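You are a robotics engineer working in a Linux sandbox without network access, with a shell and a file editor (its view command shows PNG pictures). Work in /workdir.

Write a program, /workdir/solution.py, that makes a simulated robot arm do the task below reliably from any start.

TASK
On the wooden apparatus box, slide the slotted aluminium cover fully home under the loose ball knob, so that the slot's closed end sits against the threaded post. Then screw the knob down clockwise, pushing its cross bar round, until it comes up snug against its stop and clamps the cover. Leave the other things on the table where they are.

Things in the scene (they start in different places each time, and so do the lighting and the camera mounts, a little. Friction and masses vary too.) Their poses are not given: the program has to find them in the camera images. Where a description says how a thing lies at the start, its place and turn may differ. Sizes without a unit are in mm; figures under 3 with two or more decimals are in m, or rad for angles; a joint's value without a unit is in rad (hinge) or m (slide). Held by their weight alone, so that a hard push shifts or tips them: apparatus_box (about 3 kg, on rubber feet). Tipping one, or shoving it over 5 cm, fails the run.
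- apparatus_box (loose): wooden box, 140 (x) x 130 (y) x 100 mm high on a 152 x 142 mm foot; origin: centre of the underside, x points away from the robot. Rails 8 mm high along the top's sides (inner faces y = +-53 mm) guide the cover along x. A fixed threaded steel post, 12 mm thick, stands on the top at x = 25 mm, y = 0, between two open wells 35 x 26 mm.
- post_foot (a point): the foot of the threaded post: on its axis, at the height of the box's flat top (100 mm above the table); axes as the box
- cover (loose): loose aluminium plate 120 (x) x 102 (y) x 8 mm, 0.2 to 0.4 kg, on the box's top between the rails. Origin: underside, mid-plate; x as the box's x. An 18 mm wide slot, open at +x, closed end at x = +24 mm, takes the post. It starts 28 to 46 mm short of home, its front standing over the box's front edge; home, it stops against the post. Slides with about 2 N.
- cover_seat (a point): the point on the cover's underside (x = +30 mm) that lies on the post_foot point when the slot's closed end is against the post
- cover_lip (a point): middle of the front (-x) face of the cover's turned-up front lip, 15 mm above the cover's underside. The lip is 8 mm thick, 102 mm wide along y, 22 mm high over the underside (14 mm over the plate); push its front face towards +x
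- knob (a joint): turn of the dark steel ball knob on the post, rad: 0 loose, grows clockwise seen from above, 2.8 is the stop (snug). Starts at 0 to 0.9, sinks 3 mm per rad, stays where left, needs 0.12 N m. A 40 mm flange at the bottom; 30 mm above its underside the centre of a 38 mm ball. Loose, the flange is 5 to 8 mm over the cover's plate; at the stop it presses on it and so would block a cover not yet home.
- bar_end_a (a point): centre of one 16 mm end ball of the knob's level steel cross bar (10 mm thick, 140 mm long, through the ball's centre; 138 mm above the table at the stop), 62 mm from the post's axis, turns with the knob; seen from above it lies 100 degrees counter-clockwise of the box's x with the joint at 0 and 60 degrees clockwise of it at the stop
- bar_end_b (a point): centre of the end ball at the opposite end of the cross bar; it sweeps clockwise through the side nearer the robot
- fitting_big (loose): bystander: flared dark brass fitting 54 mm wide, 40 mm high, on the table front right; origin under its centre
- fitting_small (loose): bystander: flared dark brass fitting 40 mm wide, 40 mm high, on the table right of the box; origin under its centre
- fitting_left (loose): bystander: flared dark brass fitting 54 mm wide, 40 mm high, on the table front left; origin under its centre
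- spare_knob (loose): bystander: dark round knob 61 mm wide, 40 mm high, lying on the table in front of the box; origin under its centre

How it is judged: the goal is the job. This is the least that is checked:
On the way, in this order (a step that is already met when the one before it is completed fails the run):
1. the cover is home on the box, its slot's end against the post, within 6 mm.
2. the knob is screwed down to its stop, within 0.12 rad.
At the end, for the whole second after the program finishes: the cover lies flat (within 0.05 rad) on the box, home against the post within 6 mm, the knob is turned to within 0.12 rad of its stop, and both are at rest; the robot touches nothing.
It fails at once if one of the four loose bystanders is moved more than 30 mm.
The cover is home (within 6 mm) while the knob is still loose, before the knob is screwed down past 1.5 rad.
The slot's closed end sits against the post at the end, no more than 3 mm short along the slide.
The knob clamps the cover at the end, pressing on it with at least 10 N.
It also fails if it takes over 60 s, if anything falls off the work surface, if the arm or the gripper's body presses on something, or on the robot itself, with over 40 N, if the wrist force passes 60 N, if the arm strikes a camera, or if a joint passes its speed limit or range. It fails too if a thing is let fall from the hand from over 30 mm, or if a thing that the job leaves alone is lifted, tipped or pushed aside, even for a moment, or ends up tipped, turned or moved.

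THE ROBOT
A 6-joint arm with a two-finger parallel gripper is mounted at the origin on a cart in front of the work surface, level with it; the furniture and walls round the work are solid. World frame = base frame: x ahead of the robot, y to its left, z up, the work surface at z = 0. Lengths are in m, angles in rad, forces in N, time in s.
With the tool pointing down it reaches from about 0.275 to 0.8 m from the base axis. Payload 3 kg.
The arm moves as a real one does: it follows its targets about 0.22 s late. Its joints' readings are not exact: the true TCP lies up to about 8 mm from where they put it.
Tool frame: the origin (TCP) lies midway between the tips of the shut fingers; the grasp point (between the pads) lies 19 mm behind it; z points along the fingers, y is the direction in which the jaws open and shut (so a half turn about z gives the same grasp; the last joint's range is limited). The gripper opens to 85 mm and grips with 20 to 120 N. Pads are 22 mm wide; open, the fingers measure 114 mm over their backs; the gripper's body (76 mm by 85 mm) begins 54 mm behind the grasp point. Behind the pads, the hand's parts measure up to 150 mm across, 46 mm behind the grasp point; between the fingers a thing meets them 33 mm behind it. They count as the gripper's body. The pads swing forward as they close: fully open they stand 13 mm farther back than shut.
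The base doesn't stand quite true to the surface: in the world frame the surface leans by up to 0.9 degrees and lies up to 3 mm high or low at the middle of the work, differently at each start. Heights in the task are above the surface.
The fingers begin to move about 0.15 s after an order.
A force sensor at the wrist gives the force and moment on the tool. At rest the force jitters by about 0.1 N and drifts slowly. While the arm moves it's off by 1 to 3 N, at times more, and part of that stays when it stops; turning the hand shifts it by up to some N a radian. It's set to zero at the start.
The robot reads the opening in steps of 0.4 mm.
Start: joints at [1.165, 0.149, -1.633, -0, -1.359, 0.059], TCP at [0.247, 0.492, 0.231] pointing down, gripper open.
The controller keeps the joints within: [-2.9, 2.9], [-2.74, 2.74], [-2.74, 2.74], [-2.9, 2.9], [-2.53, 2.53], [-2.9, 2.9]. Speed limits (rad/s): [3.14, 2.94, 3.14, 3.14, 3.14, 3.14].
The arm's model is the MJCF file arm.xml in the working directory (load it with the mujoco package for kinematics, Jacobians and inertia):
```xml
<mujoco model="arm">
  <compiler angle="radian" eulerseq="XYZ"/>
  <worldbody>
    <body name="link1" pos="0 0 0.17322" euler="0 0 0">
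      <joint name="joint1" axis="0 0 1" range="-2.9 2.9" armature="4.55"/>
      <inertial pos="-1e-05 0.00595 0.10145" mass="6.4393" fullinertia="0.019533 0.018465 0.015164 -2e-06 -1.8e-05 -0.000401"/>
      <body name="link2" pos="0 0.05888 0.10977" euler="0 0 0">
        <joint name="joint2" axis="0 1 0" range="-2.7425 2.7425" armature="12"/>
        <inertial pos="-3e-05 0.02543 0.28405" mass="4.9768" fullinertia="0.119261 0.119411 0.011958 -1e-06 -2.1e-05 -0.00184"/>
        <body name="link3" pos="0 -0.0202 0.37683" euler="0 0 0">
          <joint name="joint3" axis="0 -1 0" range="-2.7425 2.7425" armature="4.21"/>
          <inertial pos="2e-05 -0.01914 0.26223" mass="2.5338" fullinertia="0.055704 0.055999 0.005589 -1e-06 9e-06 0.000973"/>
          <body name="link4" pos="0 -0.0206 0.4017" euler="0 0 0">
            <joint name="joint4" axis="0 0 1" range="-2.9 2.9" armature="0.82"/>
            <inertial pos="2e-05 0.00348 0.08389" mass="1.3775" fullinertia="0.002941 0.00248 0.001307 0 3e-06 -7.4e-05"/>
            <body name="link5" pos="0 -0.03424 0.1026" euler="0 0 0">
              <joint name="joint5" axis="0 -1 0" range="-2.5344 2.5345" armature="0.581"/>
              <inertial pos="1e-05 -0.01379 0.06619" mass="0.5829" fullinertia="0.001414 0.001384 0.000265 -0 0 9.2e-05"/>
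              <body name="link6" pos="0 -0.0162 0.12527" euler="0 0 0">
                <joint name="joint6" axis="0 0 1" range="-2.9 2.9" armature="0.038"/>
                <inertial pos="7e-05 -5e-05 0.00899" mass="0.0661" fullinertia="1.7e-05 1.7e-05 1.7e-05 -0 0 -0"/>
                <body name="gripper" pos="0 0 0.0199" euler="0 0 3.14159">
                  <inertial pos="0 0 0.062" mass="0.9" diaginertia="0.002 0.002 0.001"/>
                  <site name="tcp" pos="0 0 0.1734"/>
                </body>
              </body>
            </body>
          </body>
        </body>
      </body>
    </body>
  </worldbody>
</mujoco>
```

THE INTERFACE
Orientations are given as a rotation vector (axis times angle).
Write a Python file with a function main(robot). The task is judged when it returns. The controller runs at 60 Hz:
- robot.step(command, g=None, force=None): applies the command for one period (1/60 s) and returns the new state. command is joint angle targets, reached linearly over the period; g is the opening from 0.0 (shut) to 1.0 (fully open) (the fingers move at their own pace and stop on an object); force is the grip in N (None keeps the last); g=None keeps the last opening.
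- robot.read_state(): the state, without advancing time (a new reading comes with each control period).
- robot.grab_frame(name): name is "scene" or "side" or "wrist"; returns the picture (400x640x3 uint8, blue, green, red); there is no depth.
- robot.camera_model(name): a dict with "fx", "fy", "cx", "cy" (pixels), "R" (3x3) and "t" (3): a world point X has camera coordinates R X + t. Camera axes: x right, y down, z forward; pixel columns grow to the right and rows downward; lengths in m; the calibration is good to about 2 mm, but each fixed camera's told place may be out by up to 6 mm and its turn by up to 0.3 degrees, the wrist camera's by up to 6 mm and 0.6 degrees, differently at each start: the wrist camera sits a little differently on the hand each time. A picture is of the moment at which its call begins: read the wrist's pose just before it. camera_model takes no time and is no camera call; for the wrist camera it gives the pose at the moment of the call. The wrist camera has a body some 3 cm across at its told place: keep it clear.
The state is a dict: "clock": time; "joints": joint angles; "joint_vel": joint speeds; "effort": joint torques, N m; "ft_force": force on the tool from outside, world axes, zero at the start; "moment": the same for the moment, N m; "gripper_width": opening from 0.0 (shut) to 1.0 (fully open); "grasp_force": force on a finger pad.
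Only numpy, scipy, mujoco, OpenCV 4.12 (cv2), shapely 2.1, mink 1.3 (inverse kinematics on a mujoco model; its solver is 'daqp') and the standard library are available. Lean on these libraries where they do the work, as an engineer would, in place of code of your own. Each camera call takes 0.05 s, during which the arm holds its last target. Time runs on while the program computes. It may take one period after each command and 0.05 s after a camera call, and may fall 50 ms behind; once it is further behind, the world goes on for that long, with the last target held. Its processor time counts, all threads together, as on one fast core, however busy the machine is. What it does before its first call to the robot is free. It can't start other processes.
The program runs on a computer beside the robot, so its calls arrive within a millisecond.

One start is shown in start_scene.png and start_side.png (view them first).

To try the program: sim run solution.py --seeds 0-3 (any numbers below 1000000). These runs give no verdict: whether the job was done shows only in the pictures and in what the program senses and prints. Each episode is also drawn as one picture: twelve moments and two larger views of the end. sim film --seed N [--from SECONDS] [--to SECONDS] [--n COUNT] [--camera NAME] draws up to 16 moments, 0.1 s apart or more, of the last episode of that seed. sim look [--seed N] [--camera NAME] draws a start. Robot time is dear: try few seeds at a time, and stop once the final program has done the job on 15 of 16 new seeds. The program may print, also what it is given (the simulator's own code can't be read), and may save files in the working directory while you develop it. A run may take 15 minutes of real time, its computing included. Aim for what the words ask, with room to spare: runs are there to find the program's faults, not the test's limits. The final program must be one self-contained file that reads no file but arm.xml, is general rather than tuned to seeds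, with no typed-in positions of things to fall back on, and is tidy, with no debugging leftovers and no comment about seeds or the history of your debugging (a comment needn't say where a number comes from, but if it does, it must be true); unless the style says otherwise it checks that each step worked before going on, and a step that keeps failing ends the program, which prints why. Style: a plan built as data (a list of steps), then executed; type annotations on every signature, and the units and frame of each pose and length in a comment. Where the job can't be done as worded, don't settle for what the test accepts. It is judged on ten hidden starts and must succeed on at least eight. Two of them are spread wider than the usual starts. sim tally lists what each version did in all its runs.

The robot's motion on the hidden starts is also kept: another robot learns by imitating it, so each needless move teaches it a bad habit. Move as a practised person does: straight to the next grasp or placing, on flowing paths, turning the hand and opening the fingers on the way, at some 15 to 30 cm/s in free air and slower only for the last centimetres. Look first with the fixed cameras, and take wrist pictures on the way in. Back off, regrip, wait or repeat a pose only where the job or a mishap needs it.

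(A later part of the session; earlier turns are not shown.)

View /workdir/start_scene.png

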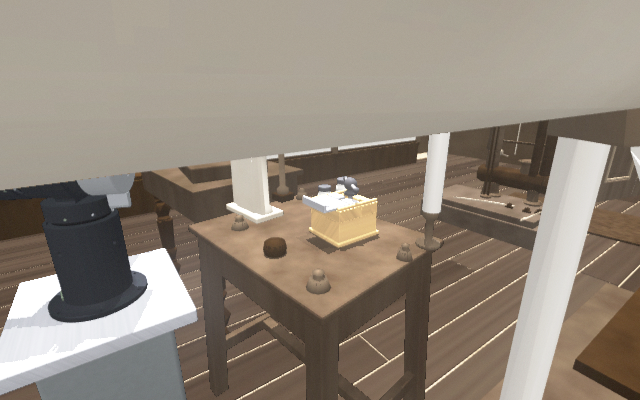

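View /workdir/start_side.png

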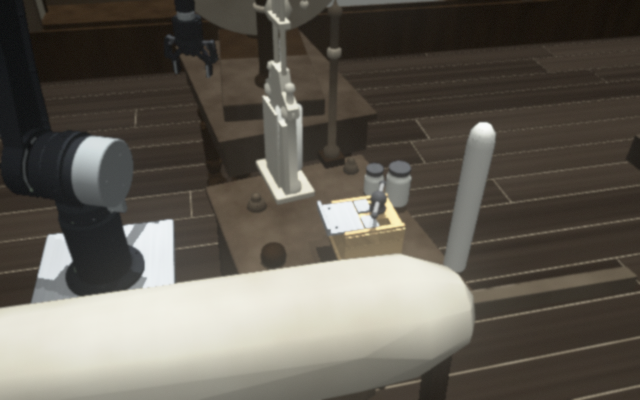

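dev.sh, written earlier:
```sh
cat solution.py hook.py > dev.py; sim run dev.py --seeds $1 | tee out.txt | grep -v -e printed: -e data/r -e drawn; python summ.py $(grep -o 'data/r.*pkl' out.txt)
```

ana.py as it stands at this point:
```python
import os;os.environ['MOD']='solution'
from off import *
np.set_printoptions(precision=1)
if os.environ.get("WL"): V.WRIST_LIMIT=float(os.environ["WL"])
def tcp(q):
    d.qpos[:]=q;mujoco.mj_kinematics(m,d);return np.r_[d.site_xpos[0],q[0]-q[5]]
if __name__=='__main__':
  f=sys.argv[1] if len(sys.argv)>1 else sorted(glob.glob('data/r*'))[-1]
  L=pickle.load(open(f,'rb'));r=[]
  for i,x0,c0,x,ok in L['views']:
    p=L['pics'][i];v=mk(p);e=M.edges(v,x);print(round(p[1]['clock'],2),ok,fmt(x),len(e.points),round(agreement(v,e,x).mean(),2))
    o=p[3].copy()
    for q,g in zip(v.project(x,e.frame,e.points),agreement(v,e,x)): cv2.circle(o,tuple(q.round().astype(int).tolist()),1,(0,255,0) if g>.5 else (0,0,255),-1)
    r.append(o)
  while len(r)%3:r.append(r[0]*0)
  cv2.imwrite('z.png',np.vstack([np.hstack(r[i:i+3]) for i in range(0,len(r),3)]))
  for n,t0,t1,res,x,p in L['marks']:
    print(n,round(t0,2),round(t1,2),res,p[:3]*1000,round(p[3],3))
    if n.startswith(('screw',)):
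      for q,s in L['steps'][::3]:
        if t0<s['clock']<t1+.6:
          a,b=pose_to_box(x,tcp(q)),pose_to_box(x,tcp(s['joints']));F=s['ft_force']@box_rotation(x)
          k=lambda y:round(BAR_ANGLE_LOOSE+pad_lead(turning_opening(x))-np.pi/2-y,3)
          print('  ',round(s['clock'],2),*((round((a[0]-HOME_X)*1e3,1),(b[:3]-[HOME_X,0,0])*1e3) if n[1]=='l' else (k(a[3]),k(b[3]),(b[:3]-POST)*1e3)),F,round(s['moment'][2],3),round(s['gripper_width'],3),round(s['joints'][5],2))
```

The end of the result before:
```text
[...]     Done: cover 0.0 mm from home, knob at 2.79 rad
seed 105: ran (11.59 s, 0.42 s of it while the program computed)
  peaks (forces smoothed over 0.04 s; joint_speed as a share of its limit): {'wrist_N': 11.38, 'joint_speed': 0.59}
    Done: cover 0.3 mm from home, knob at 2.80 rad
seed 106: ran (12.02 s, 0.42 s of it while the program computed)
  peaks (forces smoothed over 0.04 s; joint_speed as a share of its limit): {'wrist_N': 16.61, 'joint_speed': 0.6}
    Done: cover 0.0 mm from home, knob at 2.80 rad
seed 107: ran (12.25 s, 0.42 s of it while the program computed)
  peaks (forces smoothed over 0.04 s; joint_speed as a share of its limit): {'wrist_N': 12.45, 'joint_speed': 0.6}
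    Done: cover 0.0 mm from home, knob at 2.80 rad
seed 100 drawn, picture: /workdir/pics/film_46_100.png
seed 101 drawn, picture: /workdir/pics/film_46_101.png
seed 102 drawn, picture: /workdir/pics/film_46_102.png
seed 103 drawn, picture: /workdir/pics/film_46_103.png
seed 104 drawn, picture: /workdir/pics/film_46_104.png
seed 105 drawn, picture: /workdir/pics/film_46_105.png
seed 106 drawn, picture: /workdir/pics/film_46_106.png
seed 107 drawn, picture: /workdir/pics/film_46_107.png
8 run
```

```bash
cd /workdir; sh dev.sh 101; python ana.py | grep -v '^   '; cp z.png z1.png; sh dev.sh 103; python ana.py | grep -v '^   '
```

View /workdir/z1.png

View /workdir/z.png

```text
seed 101: ran (11.67 s, 0.41 s of it while the program computed)
  peaks (forces smoothed over 0.04 s; joint_speed as a share of its limit): {'wrist_N': 11.71, 'joint_speed': 0.58}
    Done: cover 0.0 mm from home, knob at 2.79 rad
1 run
r1799226009.96_448739.pkl views ++++++++++ T 10.3
  first xyz [535.1 -29.2  -6.7] tilt [ 0.1 -0.2] yaw 28.4 gap 44.1 knob 0.880 cam [ 1.3  2.3 -2. ] [-0. -0. -0.]
  last  xyz [539.3 -38.    1.8] tilt [-0.7 -1.1] yaw 27.9 gap 0.0 knob 2.790 cam [ 1.   2.6 -2.1] [ 0.   0.  -0.2]
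  reach the  3.4s None Fxy 1.9 Fz -1.1..2.2 Mz 0.04 
  slide the  1.6s None Fxy 9.4 Fz -0.5..7.5 Mz 0.03 at 0.1mm
  straddle t 1.3s None Fxy 9.4 Fz -1.4..7.5 Mz 0.03 clear 6.1mm open 1.00
  screw the  2.4s None Fxy 7.5 Fz -3.2..4.7 Mz 1.28 q6 1.83 handknob 2.843 shift [-2.1 -1.8]
  withdraw   0.8s None Fxy 7.5 Fz -0.6..7.0 Mz 1.28 
2.84 True xyz [540.6 -38.1   1.2] tilt [-0.7 -0.9] yaw 27.9 gap 41.8 knob 0.877 cam [ 1.   2.3 -1.9] [0.  0.1 0. ] 124 0.94
3.14 True xyz [539.6 -37.9   1.9] tilt [-0.7 -1. ] yaw 27.9 gap 41.5 knob 0.859 cam [ 0.9  2.4 -1.9] [ 0.   0.2 -0. ] 113 0.97
3.44 True xyz [538.9 -38.    2.2] tilt [-0.7 -1. ] yaw 27.9 gap 41.5 knob 0.859 cam [ 0.8  2.5 -1.9] [ 0.1  0.2 -0.1] 85 0.97
3.74 True xyz [538.9 -37.7   2.5] tilt [-0.7 -1. ] yaw 28.0 gap 41.4 knob 0.859 cam [ 0.8  2.5 -1.9] [ 0.1  0.2 -0.1] 77 0.95
5.46 True xyz [538.7 -38.2   1.9] tilt [-0.6 -1. ] yaw 27.9 gap -0.4 knob 0.858 cam [ 0.8  2.6 -2. ] [ 0.1  0.2 -0.1] 111 0.95
5.94 True xyz [538.3 -38.2   1.9] tilt [-0.6 -0.9] yaw 27.9 gap -0.4 knob 0.855 cam [ 0.8  2.5 -1.9] [ 0.1  0.2 -0.1] 117 0.95
6.26 True xyz [538.6 -38.1   2.4] tilt [-0.6 -0.9] yaw 27.9 gap -0.1 knob 0.865 cam [ 0.8  2.5 -1.9] [ 0.1  0.2 -0.1] 169 0.99
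6.58 True xyz [538.8 -38.2   2.4] tilt [-0.6 -1. ] yaw 27.9 gap 0.0 knob 0.866 cam [ 0.8  2.5 -2. ] [ 0.1  0.2 -0.1] 176 0.96
9.21 True xyz [539.6 -38.    1.8] tilt [-0.7 -1.1] yaw 27.9 gap -0.0 knob 2.804 cam [ 1.   2.5 -2. ] [ 0.   0.1 -0.2] 148 0.98
10.32 True xyz [539.3 -38.    1.8] tilt [-0.7 -1.1] yaw 27.9 gap 0.0 knob 2.790 cam [ 1.   2.6 -2.1] [ 0.   0.  -0.2] 228 0.98
reach the cover's lip 0.56 3.91 None [-141.1   -1.4  112.6] -0.006
slide the cover home 3.91 5.46 None [-75.9  -0.2 110.9] -0.0
straddle the knob 5.51 6.81 None [ 23.2  -0.3 148.2] -0.071
screw the knob down 6.81 9.21 None [ 28.1   0.7 114.4] -2.301
withdraw 9.26 10.07 None [ 24.2  -0.3 160.2] -2.113
seed 103: ran (13.27 s, 0.47 s of it while the program computed)
  peaks (forces smoothed over 0.04 s; joint_speed as a share of its limit): {'wrist_N': 19.64, 'joint_speed': 0.59}
    straddle the knob: the hand bumped into something
    straddle the knob: the hand bumped into something
    Done: cover 0.1 mm from home, knob at 2.80 rad
1 run
r1799226028.59_447668.pkl views ++++++++++++ T 11.9
  first xyz [488.7 -86.1  -0.9] tilt [ 0.2 -0.1] yaw 27.4 gap 33.2 knob 0.641 cam [ 3.4  2.  -0.1] [-0. -0. -0.]
  last  xyz [499.5 -91.1   0.4] tilt [-0.2 -0.8] yaw 26.8 gap 0.1 knob 2.799 cam [3.  1.7 0.1] [-0.1  0.1  0. ]
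  reach the  3.5s None Fxy 1.8 Fz -2.0..1.7 Mz 0.03 
  slide the  1.4s None Fxy 15.9 Fz -0.4..12.0 Mz 0.05 at 0.4mm
  straddle t 0.7s the hand bumped into something Fxy 16.0 Fz 11.4..12.3 Mz 0.05 clear 67.6mm open 0.00
  straddle t 0.7s the hand bumped into something Fxy 12.8 Fz 5.4..8.3 Mz 0.01 clear 66.3mm open 0.13
  straddle t 1.2s None Fxy 10.9 Fz -2.2..6.0 Mz 0.02 clear 6.2mm open 1.00
  screw the  2.5s None Fxy 4.1 Fz -1.7..12.0 Mz 1.25 q6 1.75 handknob 2.846 shift [-1.9  1. ]
  withdraw   0.8s None Fxy 1.8 Fz -2.2..12.5 Mz 1.25 
2.92 True xyz [500.2 -91.9   1.5] tilt [-0.4 -0.7] yaw 26.9 gap 31.4 knob 0.635 cam [3.1 2.  0. ] [0.  0.1 0. ] 179 0.92
3.23 True xyz [500.  -92.3   1.6] tilt [-0.3 -0.7] yaw 26.9 gap 31.3 knob 0.639 cam [3.1 2.1 0. ] [0.  0.1 0. ] 138 0.9
3.52 True xyz [499.7 -92.5   1.7] tilt [-0.3 -0.7] yaw 26.9 gap 31.3 knob 0.639 cam [ 3.1  2.1 -0. ] [ 0.   0.1 -0. ] 87 0.87
3.83 True xyz [499.6 -92.6   1.7] tilt [-0.3 -0.6] yaw 26.8 gap 31.2 knob 0.638 cam [ 3.1  2.1 -0. ] [ 0.   0.1 -0. ] 85 0.88
5.49 True xyz [499.8 -92.1   1.1] tilt [-0.4 -0.6] yaw 26.9 gap -0.1 knob 0.643 cam [ 3.1  2.1 -0. ] [0.1 0.1 0. ] 116 0.84
6.22 True xyz [499.7 -92.1   0.5] tilt [-0.4 -0.6] yaw 26.9 gap -0.0 knob 0.637 cam [ 3.1  2.1 -0. ] [0.1 0.1 0. ] 117 0.86
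6.92 True xyz [499.7 -92.2   0.4] tilt [-0.4 -0.6] yaw 26.9 gap 0.1 knob 0.638 cam [ 3.1  2.1 -0. ] [0.1 0.1 0. ] 117 0.86
7.36 True xyz [499.2 -92.2   0.5] tilt [-0.4 -0.6] yaw 27.0 gap 0.0 knob 0.632 cam [ 3.1  2.1 -0. ] [0.1 0.1 0. ] 116 0.93
7.67 True xyz [499.  -91.9   0.9] tilt [-0.4 -0.6] yaw 26.9 gap 0.0 knob 0.630 cam [ 3.1  2.1 -0. ] [0.1 0.1 0. ] 186 0.98
7.97 True xyz [499.  -91.7   0.5] tilt [-0.4 -0.6] yaw 26.8 gap 0.1 knob 0.629 cam [ 3.1  2.1 -0. ] [0.1 0.1 0. ] 165 0.98
10.76 True xyz [499.4 -90.8  -0.2] tilt [-0.2 -0.7] yaw 26.8 gap 0.1 knob 2.797 cam [3.  1.8 0.1] [-0.1  0.1  0. ] 147 0.97
11.88 True xyz [499.5 -91.1   0.4] tilt [-0.2 -0.8] yaw 26.8 gap 0.1 knob 2.799 cam [3.  1.7 0.1] [-0.1  0.1  0. ] 200 0.97
reach the cover's lip 0.57 4.09 None [-130.8   -1.   113.2] -0.004
slide the cover home 4.09 5.49 None [-75.6  -0.  110.9] -0.0
straddle the knob 5.54 6.28 the hand bumped into something [-75.8  -0.4 112. ] 0.001
straddle the knob 6.28 6.97 the hand bumped into something [-75.9  -0.3 112.1] 0.0
straddle the knob 6.97 8.22 None [ 23.9  -0.9 148.5] 0.162
screw the knob down 8.22 10.76 None [ 26.4  -1.1 114.4] -2.304
withdraw 10.81 11.62 None [ 23.8   0.6 157.8] -2.109
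```

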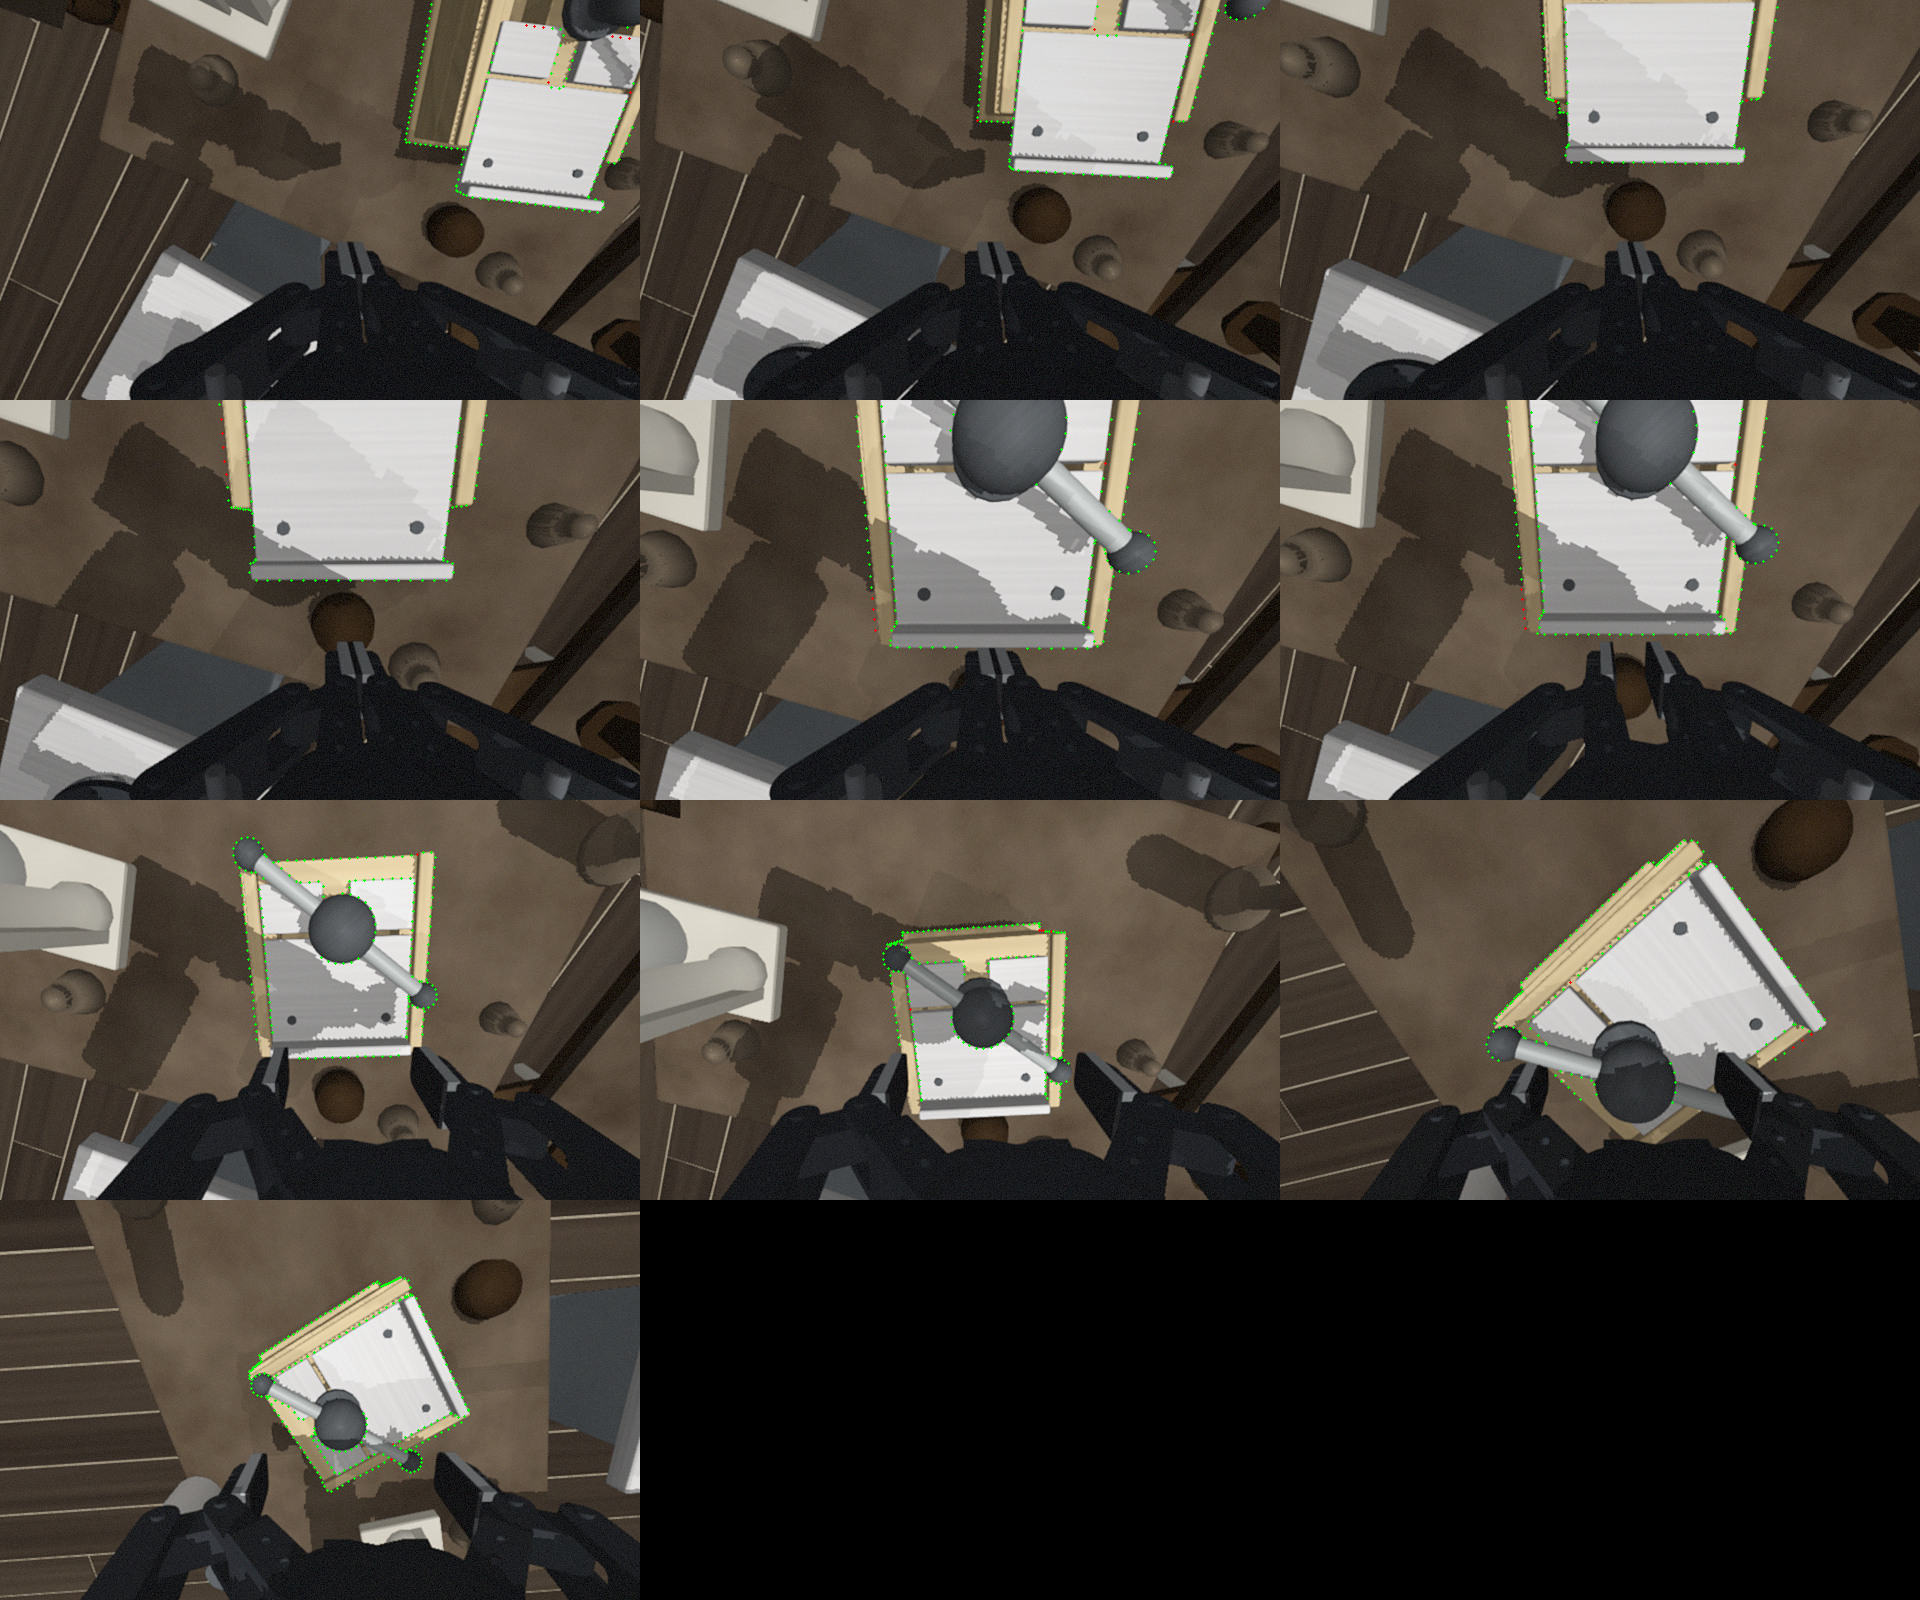

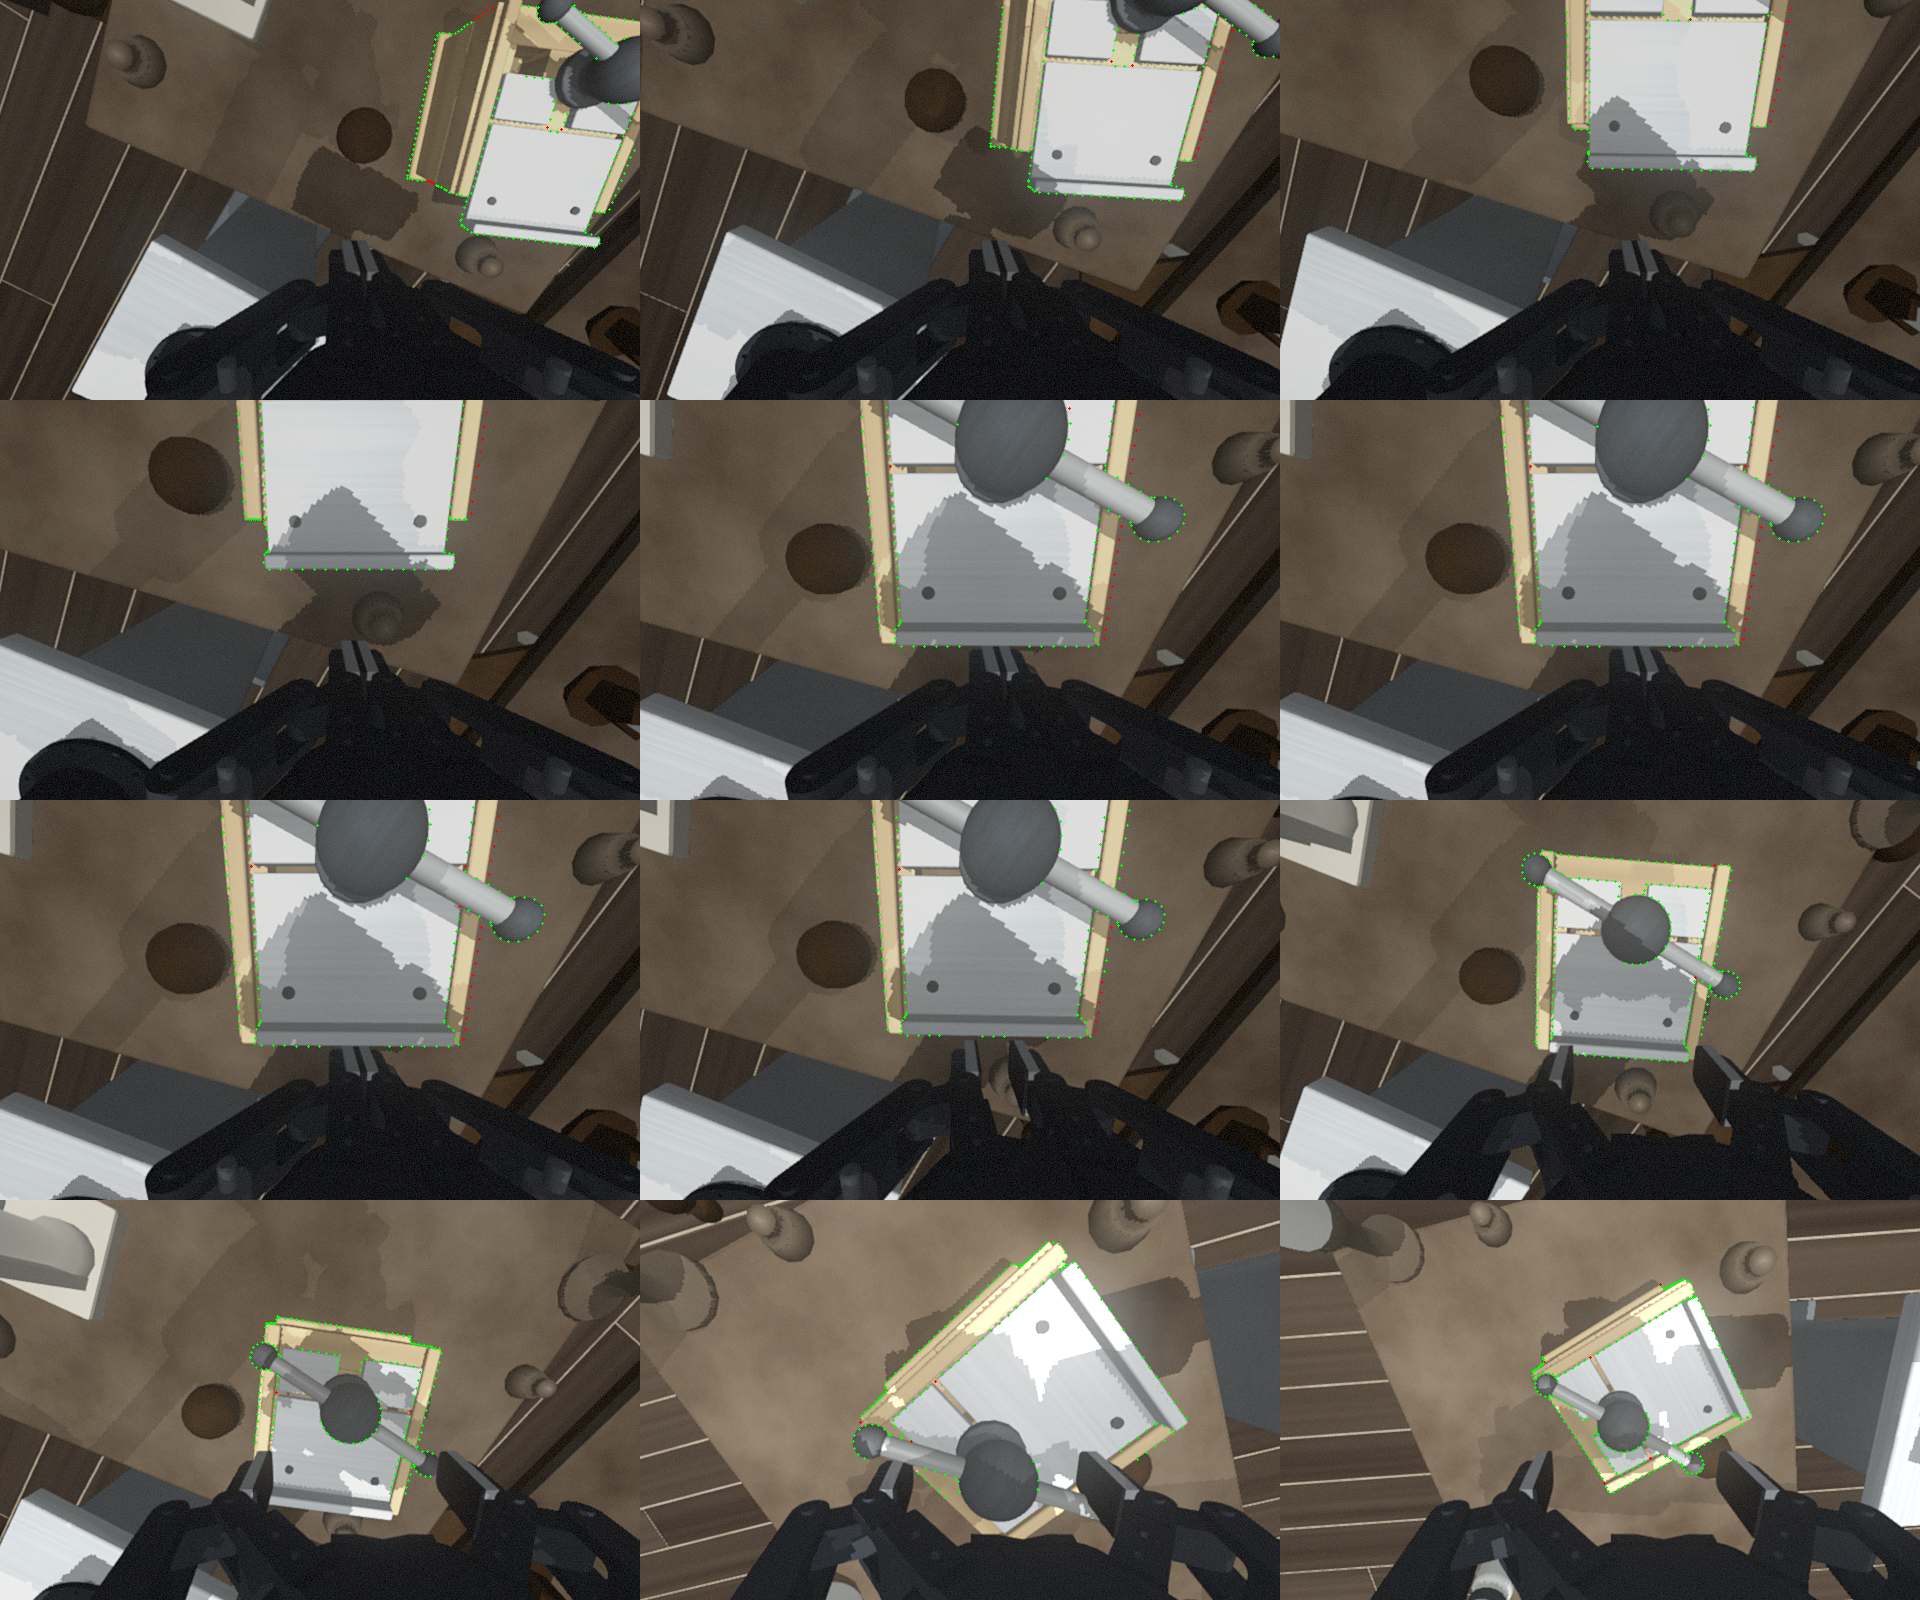

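View /workdir/pics/film_46_101.png

```bash
cd /workdir; sed -i "s/n.startswith(('screw',))/n.startswith(os.environ.get('ST','screw'))/" ana.py; ST=slide python ana.py data/r1799226028.59_447668.pkl | grep '^   ' | tail -28
```

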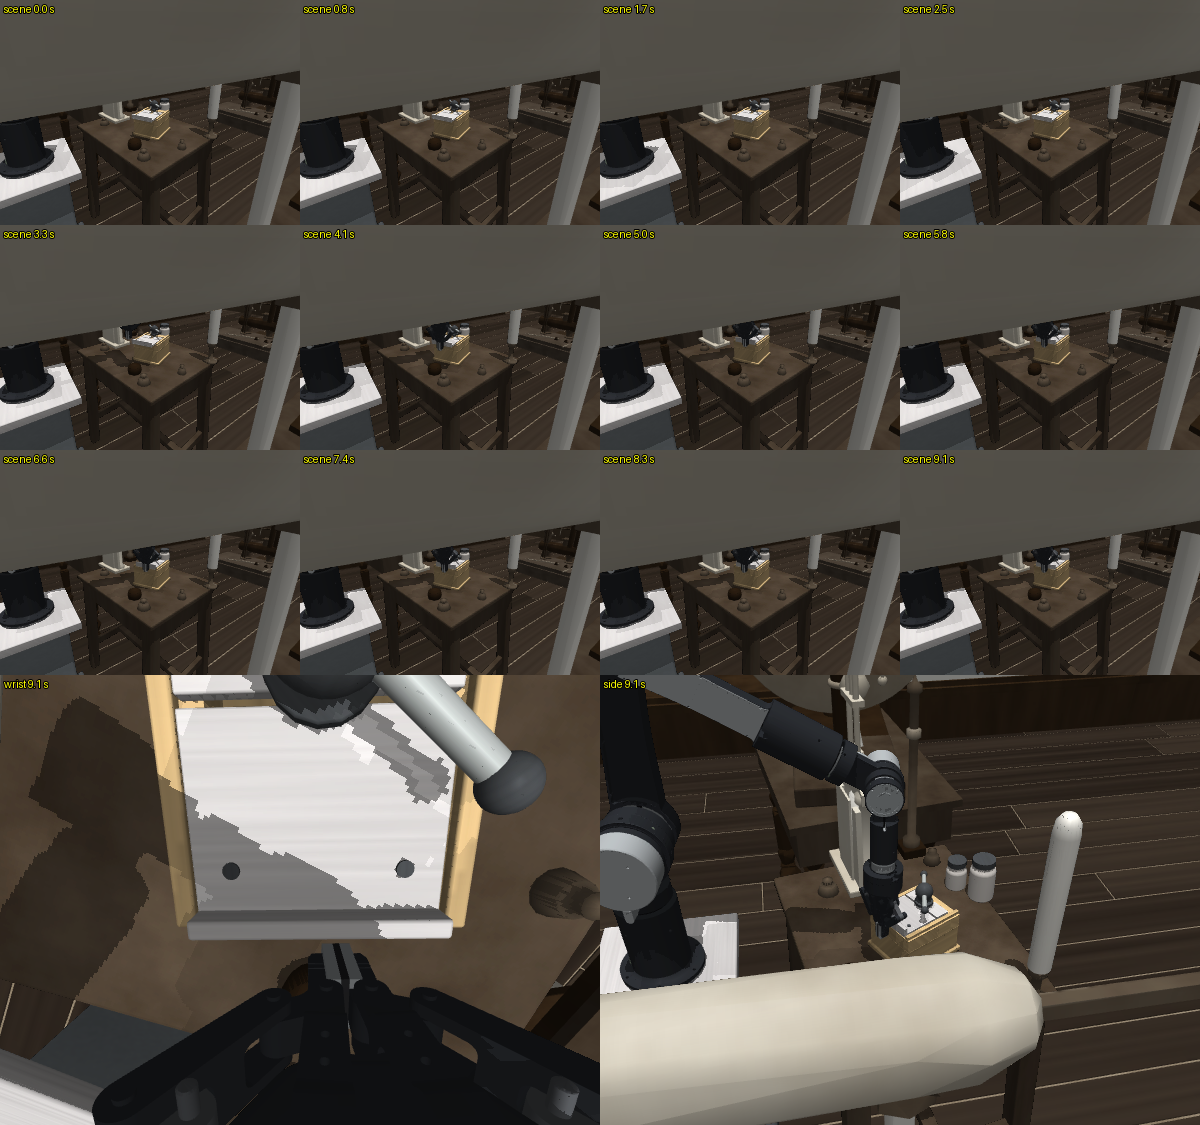

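```text
   4.64 -11.8 [-23.2   0.1 111.2] [-0.8  0.1  0.9] -0.019 0.0 -0.71
   4.69 -9.8 [-20.5   0.1 111.1] [-0.8 -0.5  0.5] -0.007 0.0 -0.71
   4.74 -8.0 [-17.8   0.  111.1] [-0.9 -0.4  0.9] -0.014 0.0 -0.71
   4.79 -6.6 [-15.1  -0.1 111. ] [-0.7 -0.1  0.7] -0.009 0.0 -0.7
   4.84 -5.3 [-12.8  -0.1 111. ] [-1.  -0.2  1.2] -0.009 0.0 -0.7
   4.89 -4.2 [-10.8  -0.  111. ] [-1.1 -0.2  0.4] 0.003 0.0 -0.7
   4.94 -3.2 [ -9.   -0.  110.9] [-1.3 -0.   0.2] -0.006 0.0 -0.69
   4.99 -2.4 [ -7.5   0.  110.9] [-1.3 -0.3  0.9] -0.002 0.0 -0.69
   5.04 -1.8 [ -6.1   0.  110.9] [-1.2 -0.5  1. ] -0.02 0.0 -0.69
   5.09 -1.2 [ -4.9   0.  110.9] [-1.2 -0.4  0.9] -0.001 0.0 -0.69
   5.14 -0.7 [ -3.9   0.  110.9] [-1.5 -0.2  0.6] -0.013 0.0 -0.69
   5.19 -0.1 [ -3.    0.  110.9] [-1.  -0.5  0.9] -0.009 0.0 -0.69
   5.24 0.4 [ -2.3   0.  110.9] [-1.1 -0.1  0.3] 0.002 0.0 -0.68
   5.29 1.0 [ -1.6   0.  111. ] [-0.8 -0.3  0.4] 0.017 0.0 -0.68
   5.34 1.5 [ -1.   0. 111.] [-0.9 -0.2  0.7] -0.02 0.0 -0.68
   5.39 2.0 [ -0.4   0.  111. ] [-0.9  0.1  0.4] -0.009 0.0 -0.68
   5.44 2.5 [  0.1   0.  110.9] [-4.4  0.1  2. ] 0.023 0.0 -0.68
   5.49 0.2 [  0.4  -0.  110.9] [-11.    0.3   7.5] 0.019 0.0 -0.68
   5.59 -0.8 [  0.5  -0.1 110.8] [-15.5   1.3  12. ] 0.029 -0.0 -0.68
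   5.64 0.0 [  0.5  -0.1 110.8] [-15.7   1.1  12.1] 0.043 -0.0 -0.68
   5.69 -0.7 [  0.5  -0.1 110.8] [-15.8   1.1  12. ] 0.014 -0.0 -0.68
   5.74 -1.5 [  0.5  -0.1 110.8] [-15.8   1.3  11.9] 0.045 -0.0 -0.68
   5.79 -2.2 [  0.5  -0.1 110.8] [-15.5   1.3  12.5] 0.041 -0.0 -0.68
   5.84 -3.0 [  0.5  -0.1 110.8] [-15.4   1.2  11.8] 0.042 -0.0 -0.68
   5.89 -3.7 [  0.5  -0.1 110.8] [-15.5   1.3  12. ] 0.043 -0.0 -0.68
   5.94 -4.2 [  0.5  -0.1 110.8] [-15.7   1.4  12.1] 0.034 -0.0 -0.68
   5.99 -4.2 [  0.5  -0.1 110.8] [-15.7   1.2  11.9] 0.031 -0.0 -0.68
   6.04 -4.2 [  0.5  -0.1 110.8] [-15.7   0.8  11.9] 0.051 0.0 -0.68
```

```bash
cd /workdir; cat > mc.py <<'E'
from ana import *
rng=np.random.default_rng(0)
def noisy(p,s=2.5): return (*p[:3],np.clip(p[3]+rng.normal(0,s,p[3].shape),0,255).astype(np.uint8))
class A:
    def __init__(s,P): s.P=list(P)
    def picture(s,n): p=noisy(s.P.pop(0));return p[3],mk(p)
L=pickle.load(open('data/r1799226009.96_448739.pkl','rb'));ref=L['views'][3][3]
for k in range(14):
    j=Job.__new__(Job);j.arm=A(L['pics']);j.model=M;j.sightings=0;j.belief=j.survey();print(fmt(j.belief.x))
    r=''.join('+' if j.look() else '-' for i in range(4));print('    ',r,(j.belief.x-ref)[[0,1,2,6]]*1e3)
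E
python mc.py
```

```text
xyz [535.  -29.3  -6.6] tilt [ 0.1 -0.3] yaw 28.4 gap 44.0 knob 0.882 cam [ 1.3  2.3 -2. ] [-0. -0. -0.]
     ++++ [-0.2  0.   0.1 -0.1]
xyz [535.  -29.5  -6.7] tilt [ 0.1 -0.3] yaw 28.4 gap 44.0 knob 0.879 cam [ 1.3  2.3 -2. ] [-0. -0. -0.]
     ++++ [-0.1  0.1  0.1 -0.1]
xyz [534.9 -29.5  -6.5] tilt [ 0.1 -0.3] yaw 28.4 gap 43.9 knob 0.883 cam [ 1.3  2.3 -2. ] [-0. -0. -0.]
     ++++ [-0.1  0.   0.1 -0.1]
xyz [534.9 -29.6  -6.5] tilt [ 0.1 -0.2] yaw 28.4 gap 44.0 knob 0.880 cam [ 1.3  2.3 -2. ] [-0. -0. -0.]
     ++++ [-0.1  0.   0.1 -0.1]
xyz [535.  -29.3  -6.7] tilt [ 0.2 -0.3] yaw 28.4 gap 43.7 knob 0.879 cam [ 1.3  2.3 -2. ] [-0. -0. -0.]
     +-++ [  2.9  -5.7 -18.8   3.7]
xyz [534.8 -29.7  -6.5] tilt [ 0.1 -0.3] yaw 28.4 gap 44.0 knob 0.884 cam [ 1.3  2.3 -2. ] [-0. -0. -0.]
     +-++ [  3.   -6.  -19.1   3.9]
xyz [535.3 -29.   -6.8] tilt [ 0.1 -0.3] yaw 28.4 gap 43.7 knob 0.879 cam [ 1.3  2.3 -2. ] [-0. -0. -0.]
     +-++ [  3.   -5.7 -18.9   3.8]
xyz [535.2 -29.1  -6.7] tilt [ 0.1 -0.3] yaw 28.4 gap 44.0 knob 0.882 cam [ 1.3  2.3 -2. ] [-0. -0. -0.]
     ++++ [-0.1  0.1  0.1 -0.1]
xyz [535.2 -29.1  -6.8] tilt [ 0.1 -0.3] yaw 28.5 gap 44.4 knob 0.881 cam [ 1.3  2.3 -2. ] [-0. -0. -0.]
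     ++++ [-0.1  0.1  0.1 -0.1]
xyz [535.1 -29.4  -6.5] tilt [ 0.1 -0.3] yaw 28.4 gap 44.2 knob 0.880 cam [ 1.3  2.3 -2. ] [-0. -0. -0.]
     +-++ [  2.9  -5.8 -18.8   3.7]
xyz [535.2 -29.1  -6.7] tilt [ 0.1 -0.2] yaw 28.5 gap 44.2 knob 0.882 cam [ 1.3  2.3 -2. ] [-0. -0. -0.]
     ++++ [-0.2  0.   0.  -0.1]
xyz [535.2 -29.1  -6.8] tilt [ 0.1 -0.3] yaw 28.4 gap 44.0 knob 0.878 cam [ 1.3  2.3 -2. ] [-0. -0. -0.]
     ++++ [-0.2  0.1  0.  -0. ]
xyz [535.  -29.6  -6.4] tilt [ 0.1 -0.3] yaw 28.4 gap 44.0 knob 0.881 cam [ 1.3  2.3 -2. ] [-0. -0. -0.]
     ++++ [-0.1  0.1  0.1 -0.1]
xyz [535.2 -29.2  -6.7] tilt [ 0.1 -0.3] yaw 28.5 gap 44.2 knob 0.883 cam [ 1.3  2.3 -2. ] [-0. -0. -0.]
     ++++ [-0.1  0.1  0.1 -0. ]
```

```bash
cd /workdir; cat > geo.py <<'E'
from ana import *
from scipy.optimize import minimize
D=[]
for f in sorted(glob.glob('data/r*'))[2:]:
    L=pickle.load(open(f,'rb'))
    for i,x0,c0,x,ok in L['views'][::2]: D.append((mk(L['pics'][i]),x))
base=list(V.SOLIDS);cov=first_belief([0,0],0).cov*.1
def ev(g):
    bx,by,ry,rw,rl,fh,fx,fy,rh=np.array(g)/1e3
    V.SOLIDS[:4]=[Solid(0,WOOD,'box',(0,0,fh/2),(fx,fy,fh/2)),Solid(0,WOOD,'box',(0,0,.05),(bx,by,.05))]+[Solid(0,WOOD,'box',(0,s*(ry+rw)/2,.1+rh/2),(rl,(rw-ry)/2,rh/2)) for s in (1,-1)]
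    M=Model();r=[]
    for v,x in D:
        b,e=fit(v,Belief(x,cov),M.edges,(4,2));R=responses(v,e,v.project(b.x,e.frame,e.points),3);r.append(np.mean(np.exp(-(R.argmax(1)-3.)**2/2)))
    return np.mean(r)
g=[70,65,53,63,70,10,76,71,8];best=ev(g);print(len(D),best)
for it in range(2):
  for i in range(9):
    for dlt in (-1,1):
        while True:
            h=list(g);h[i]+=dlt*(2 if i==5 else 1)/(it+1);s=ev(h)
            if s>best+.001: g,best=h,s
            else: break
  print(g,best)
E
python geo.py
```

```text
42 0.7893649606943159
[70, 65, 53, 62.0, 70, 10, 76, 71, 8] 0.8017722228447999
[70.5, 65, 53, 62.0, 70, 10, 76, 71, 8] 0.8030061956308469
```

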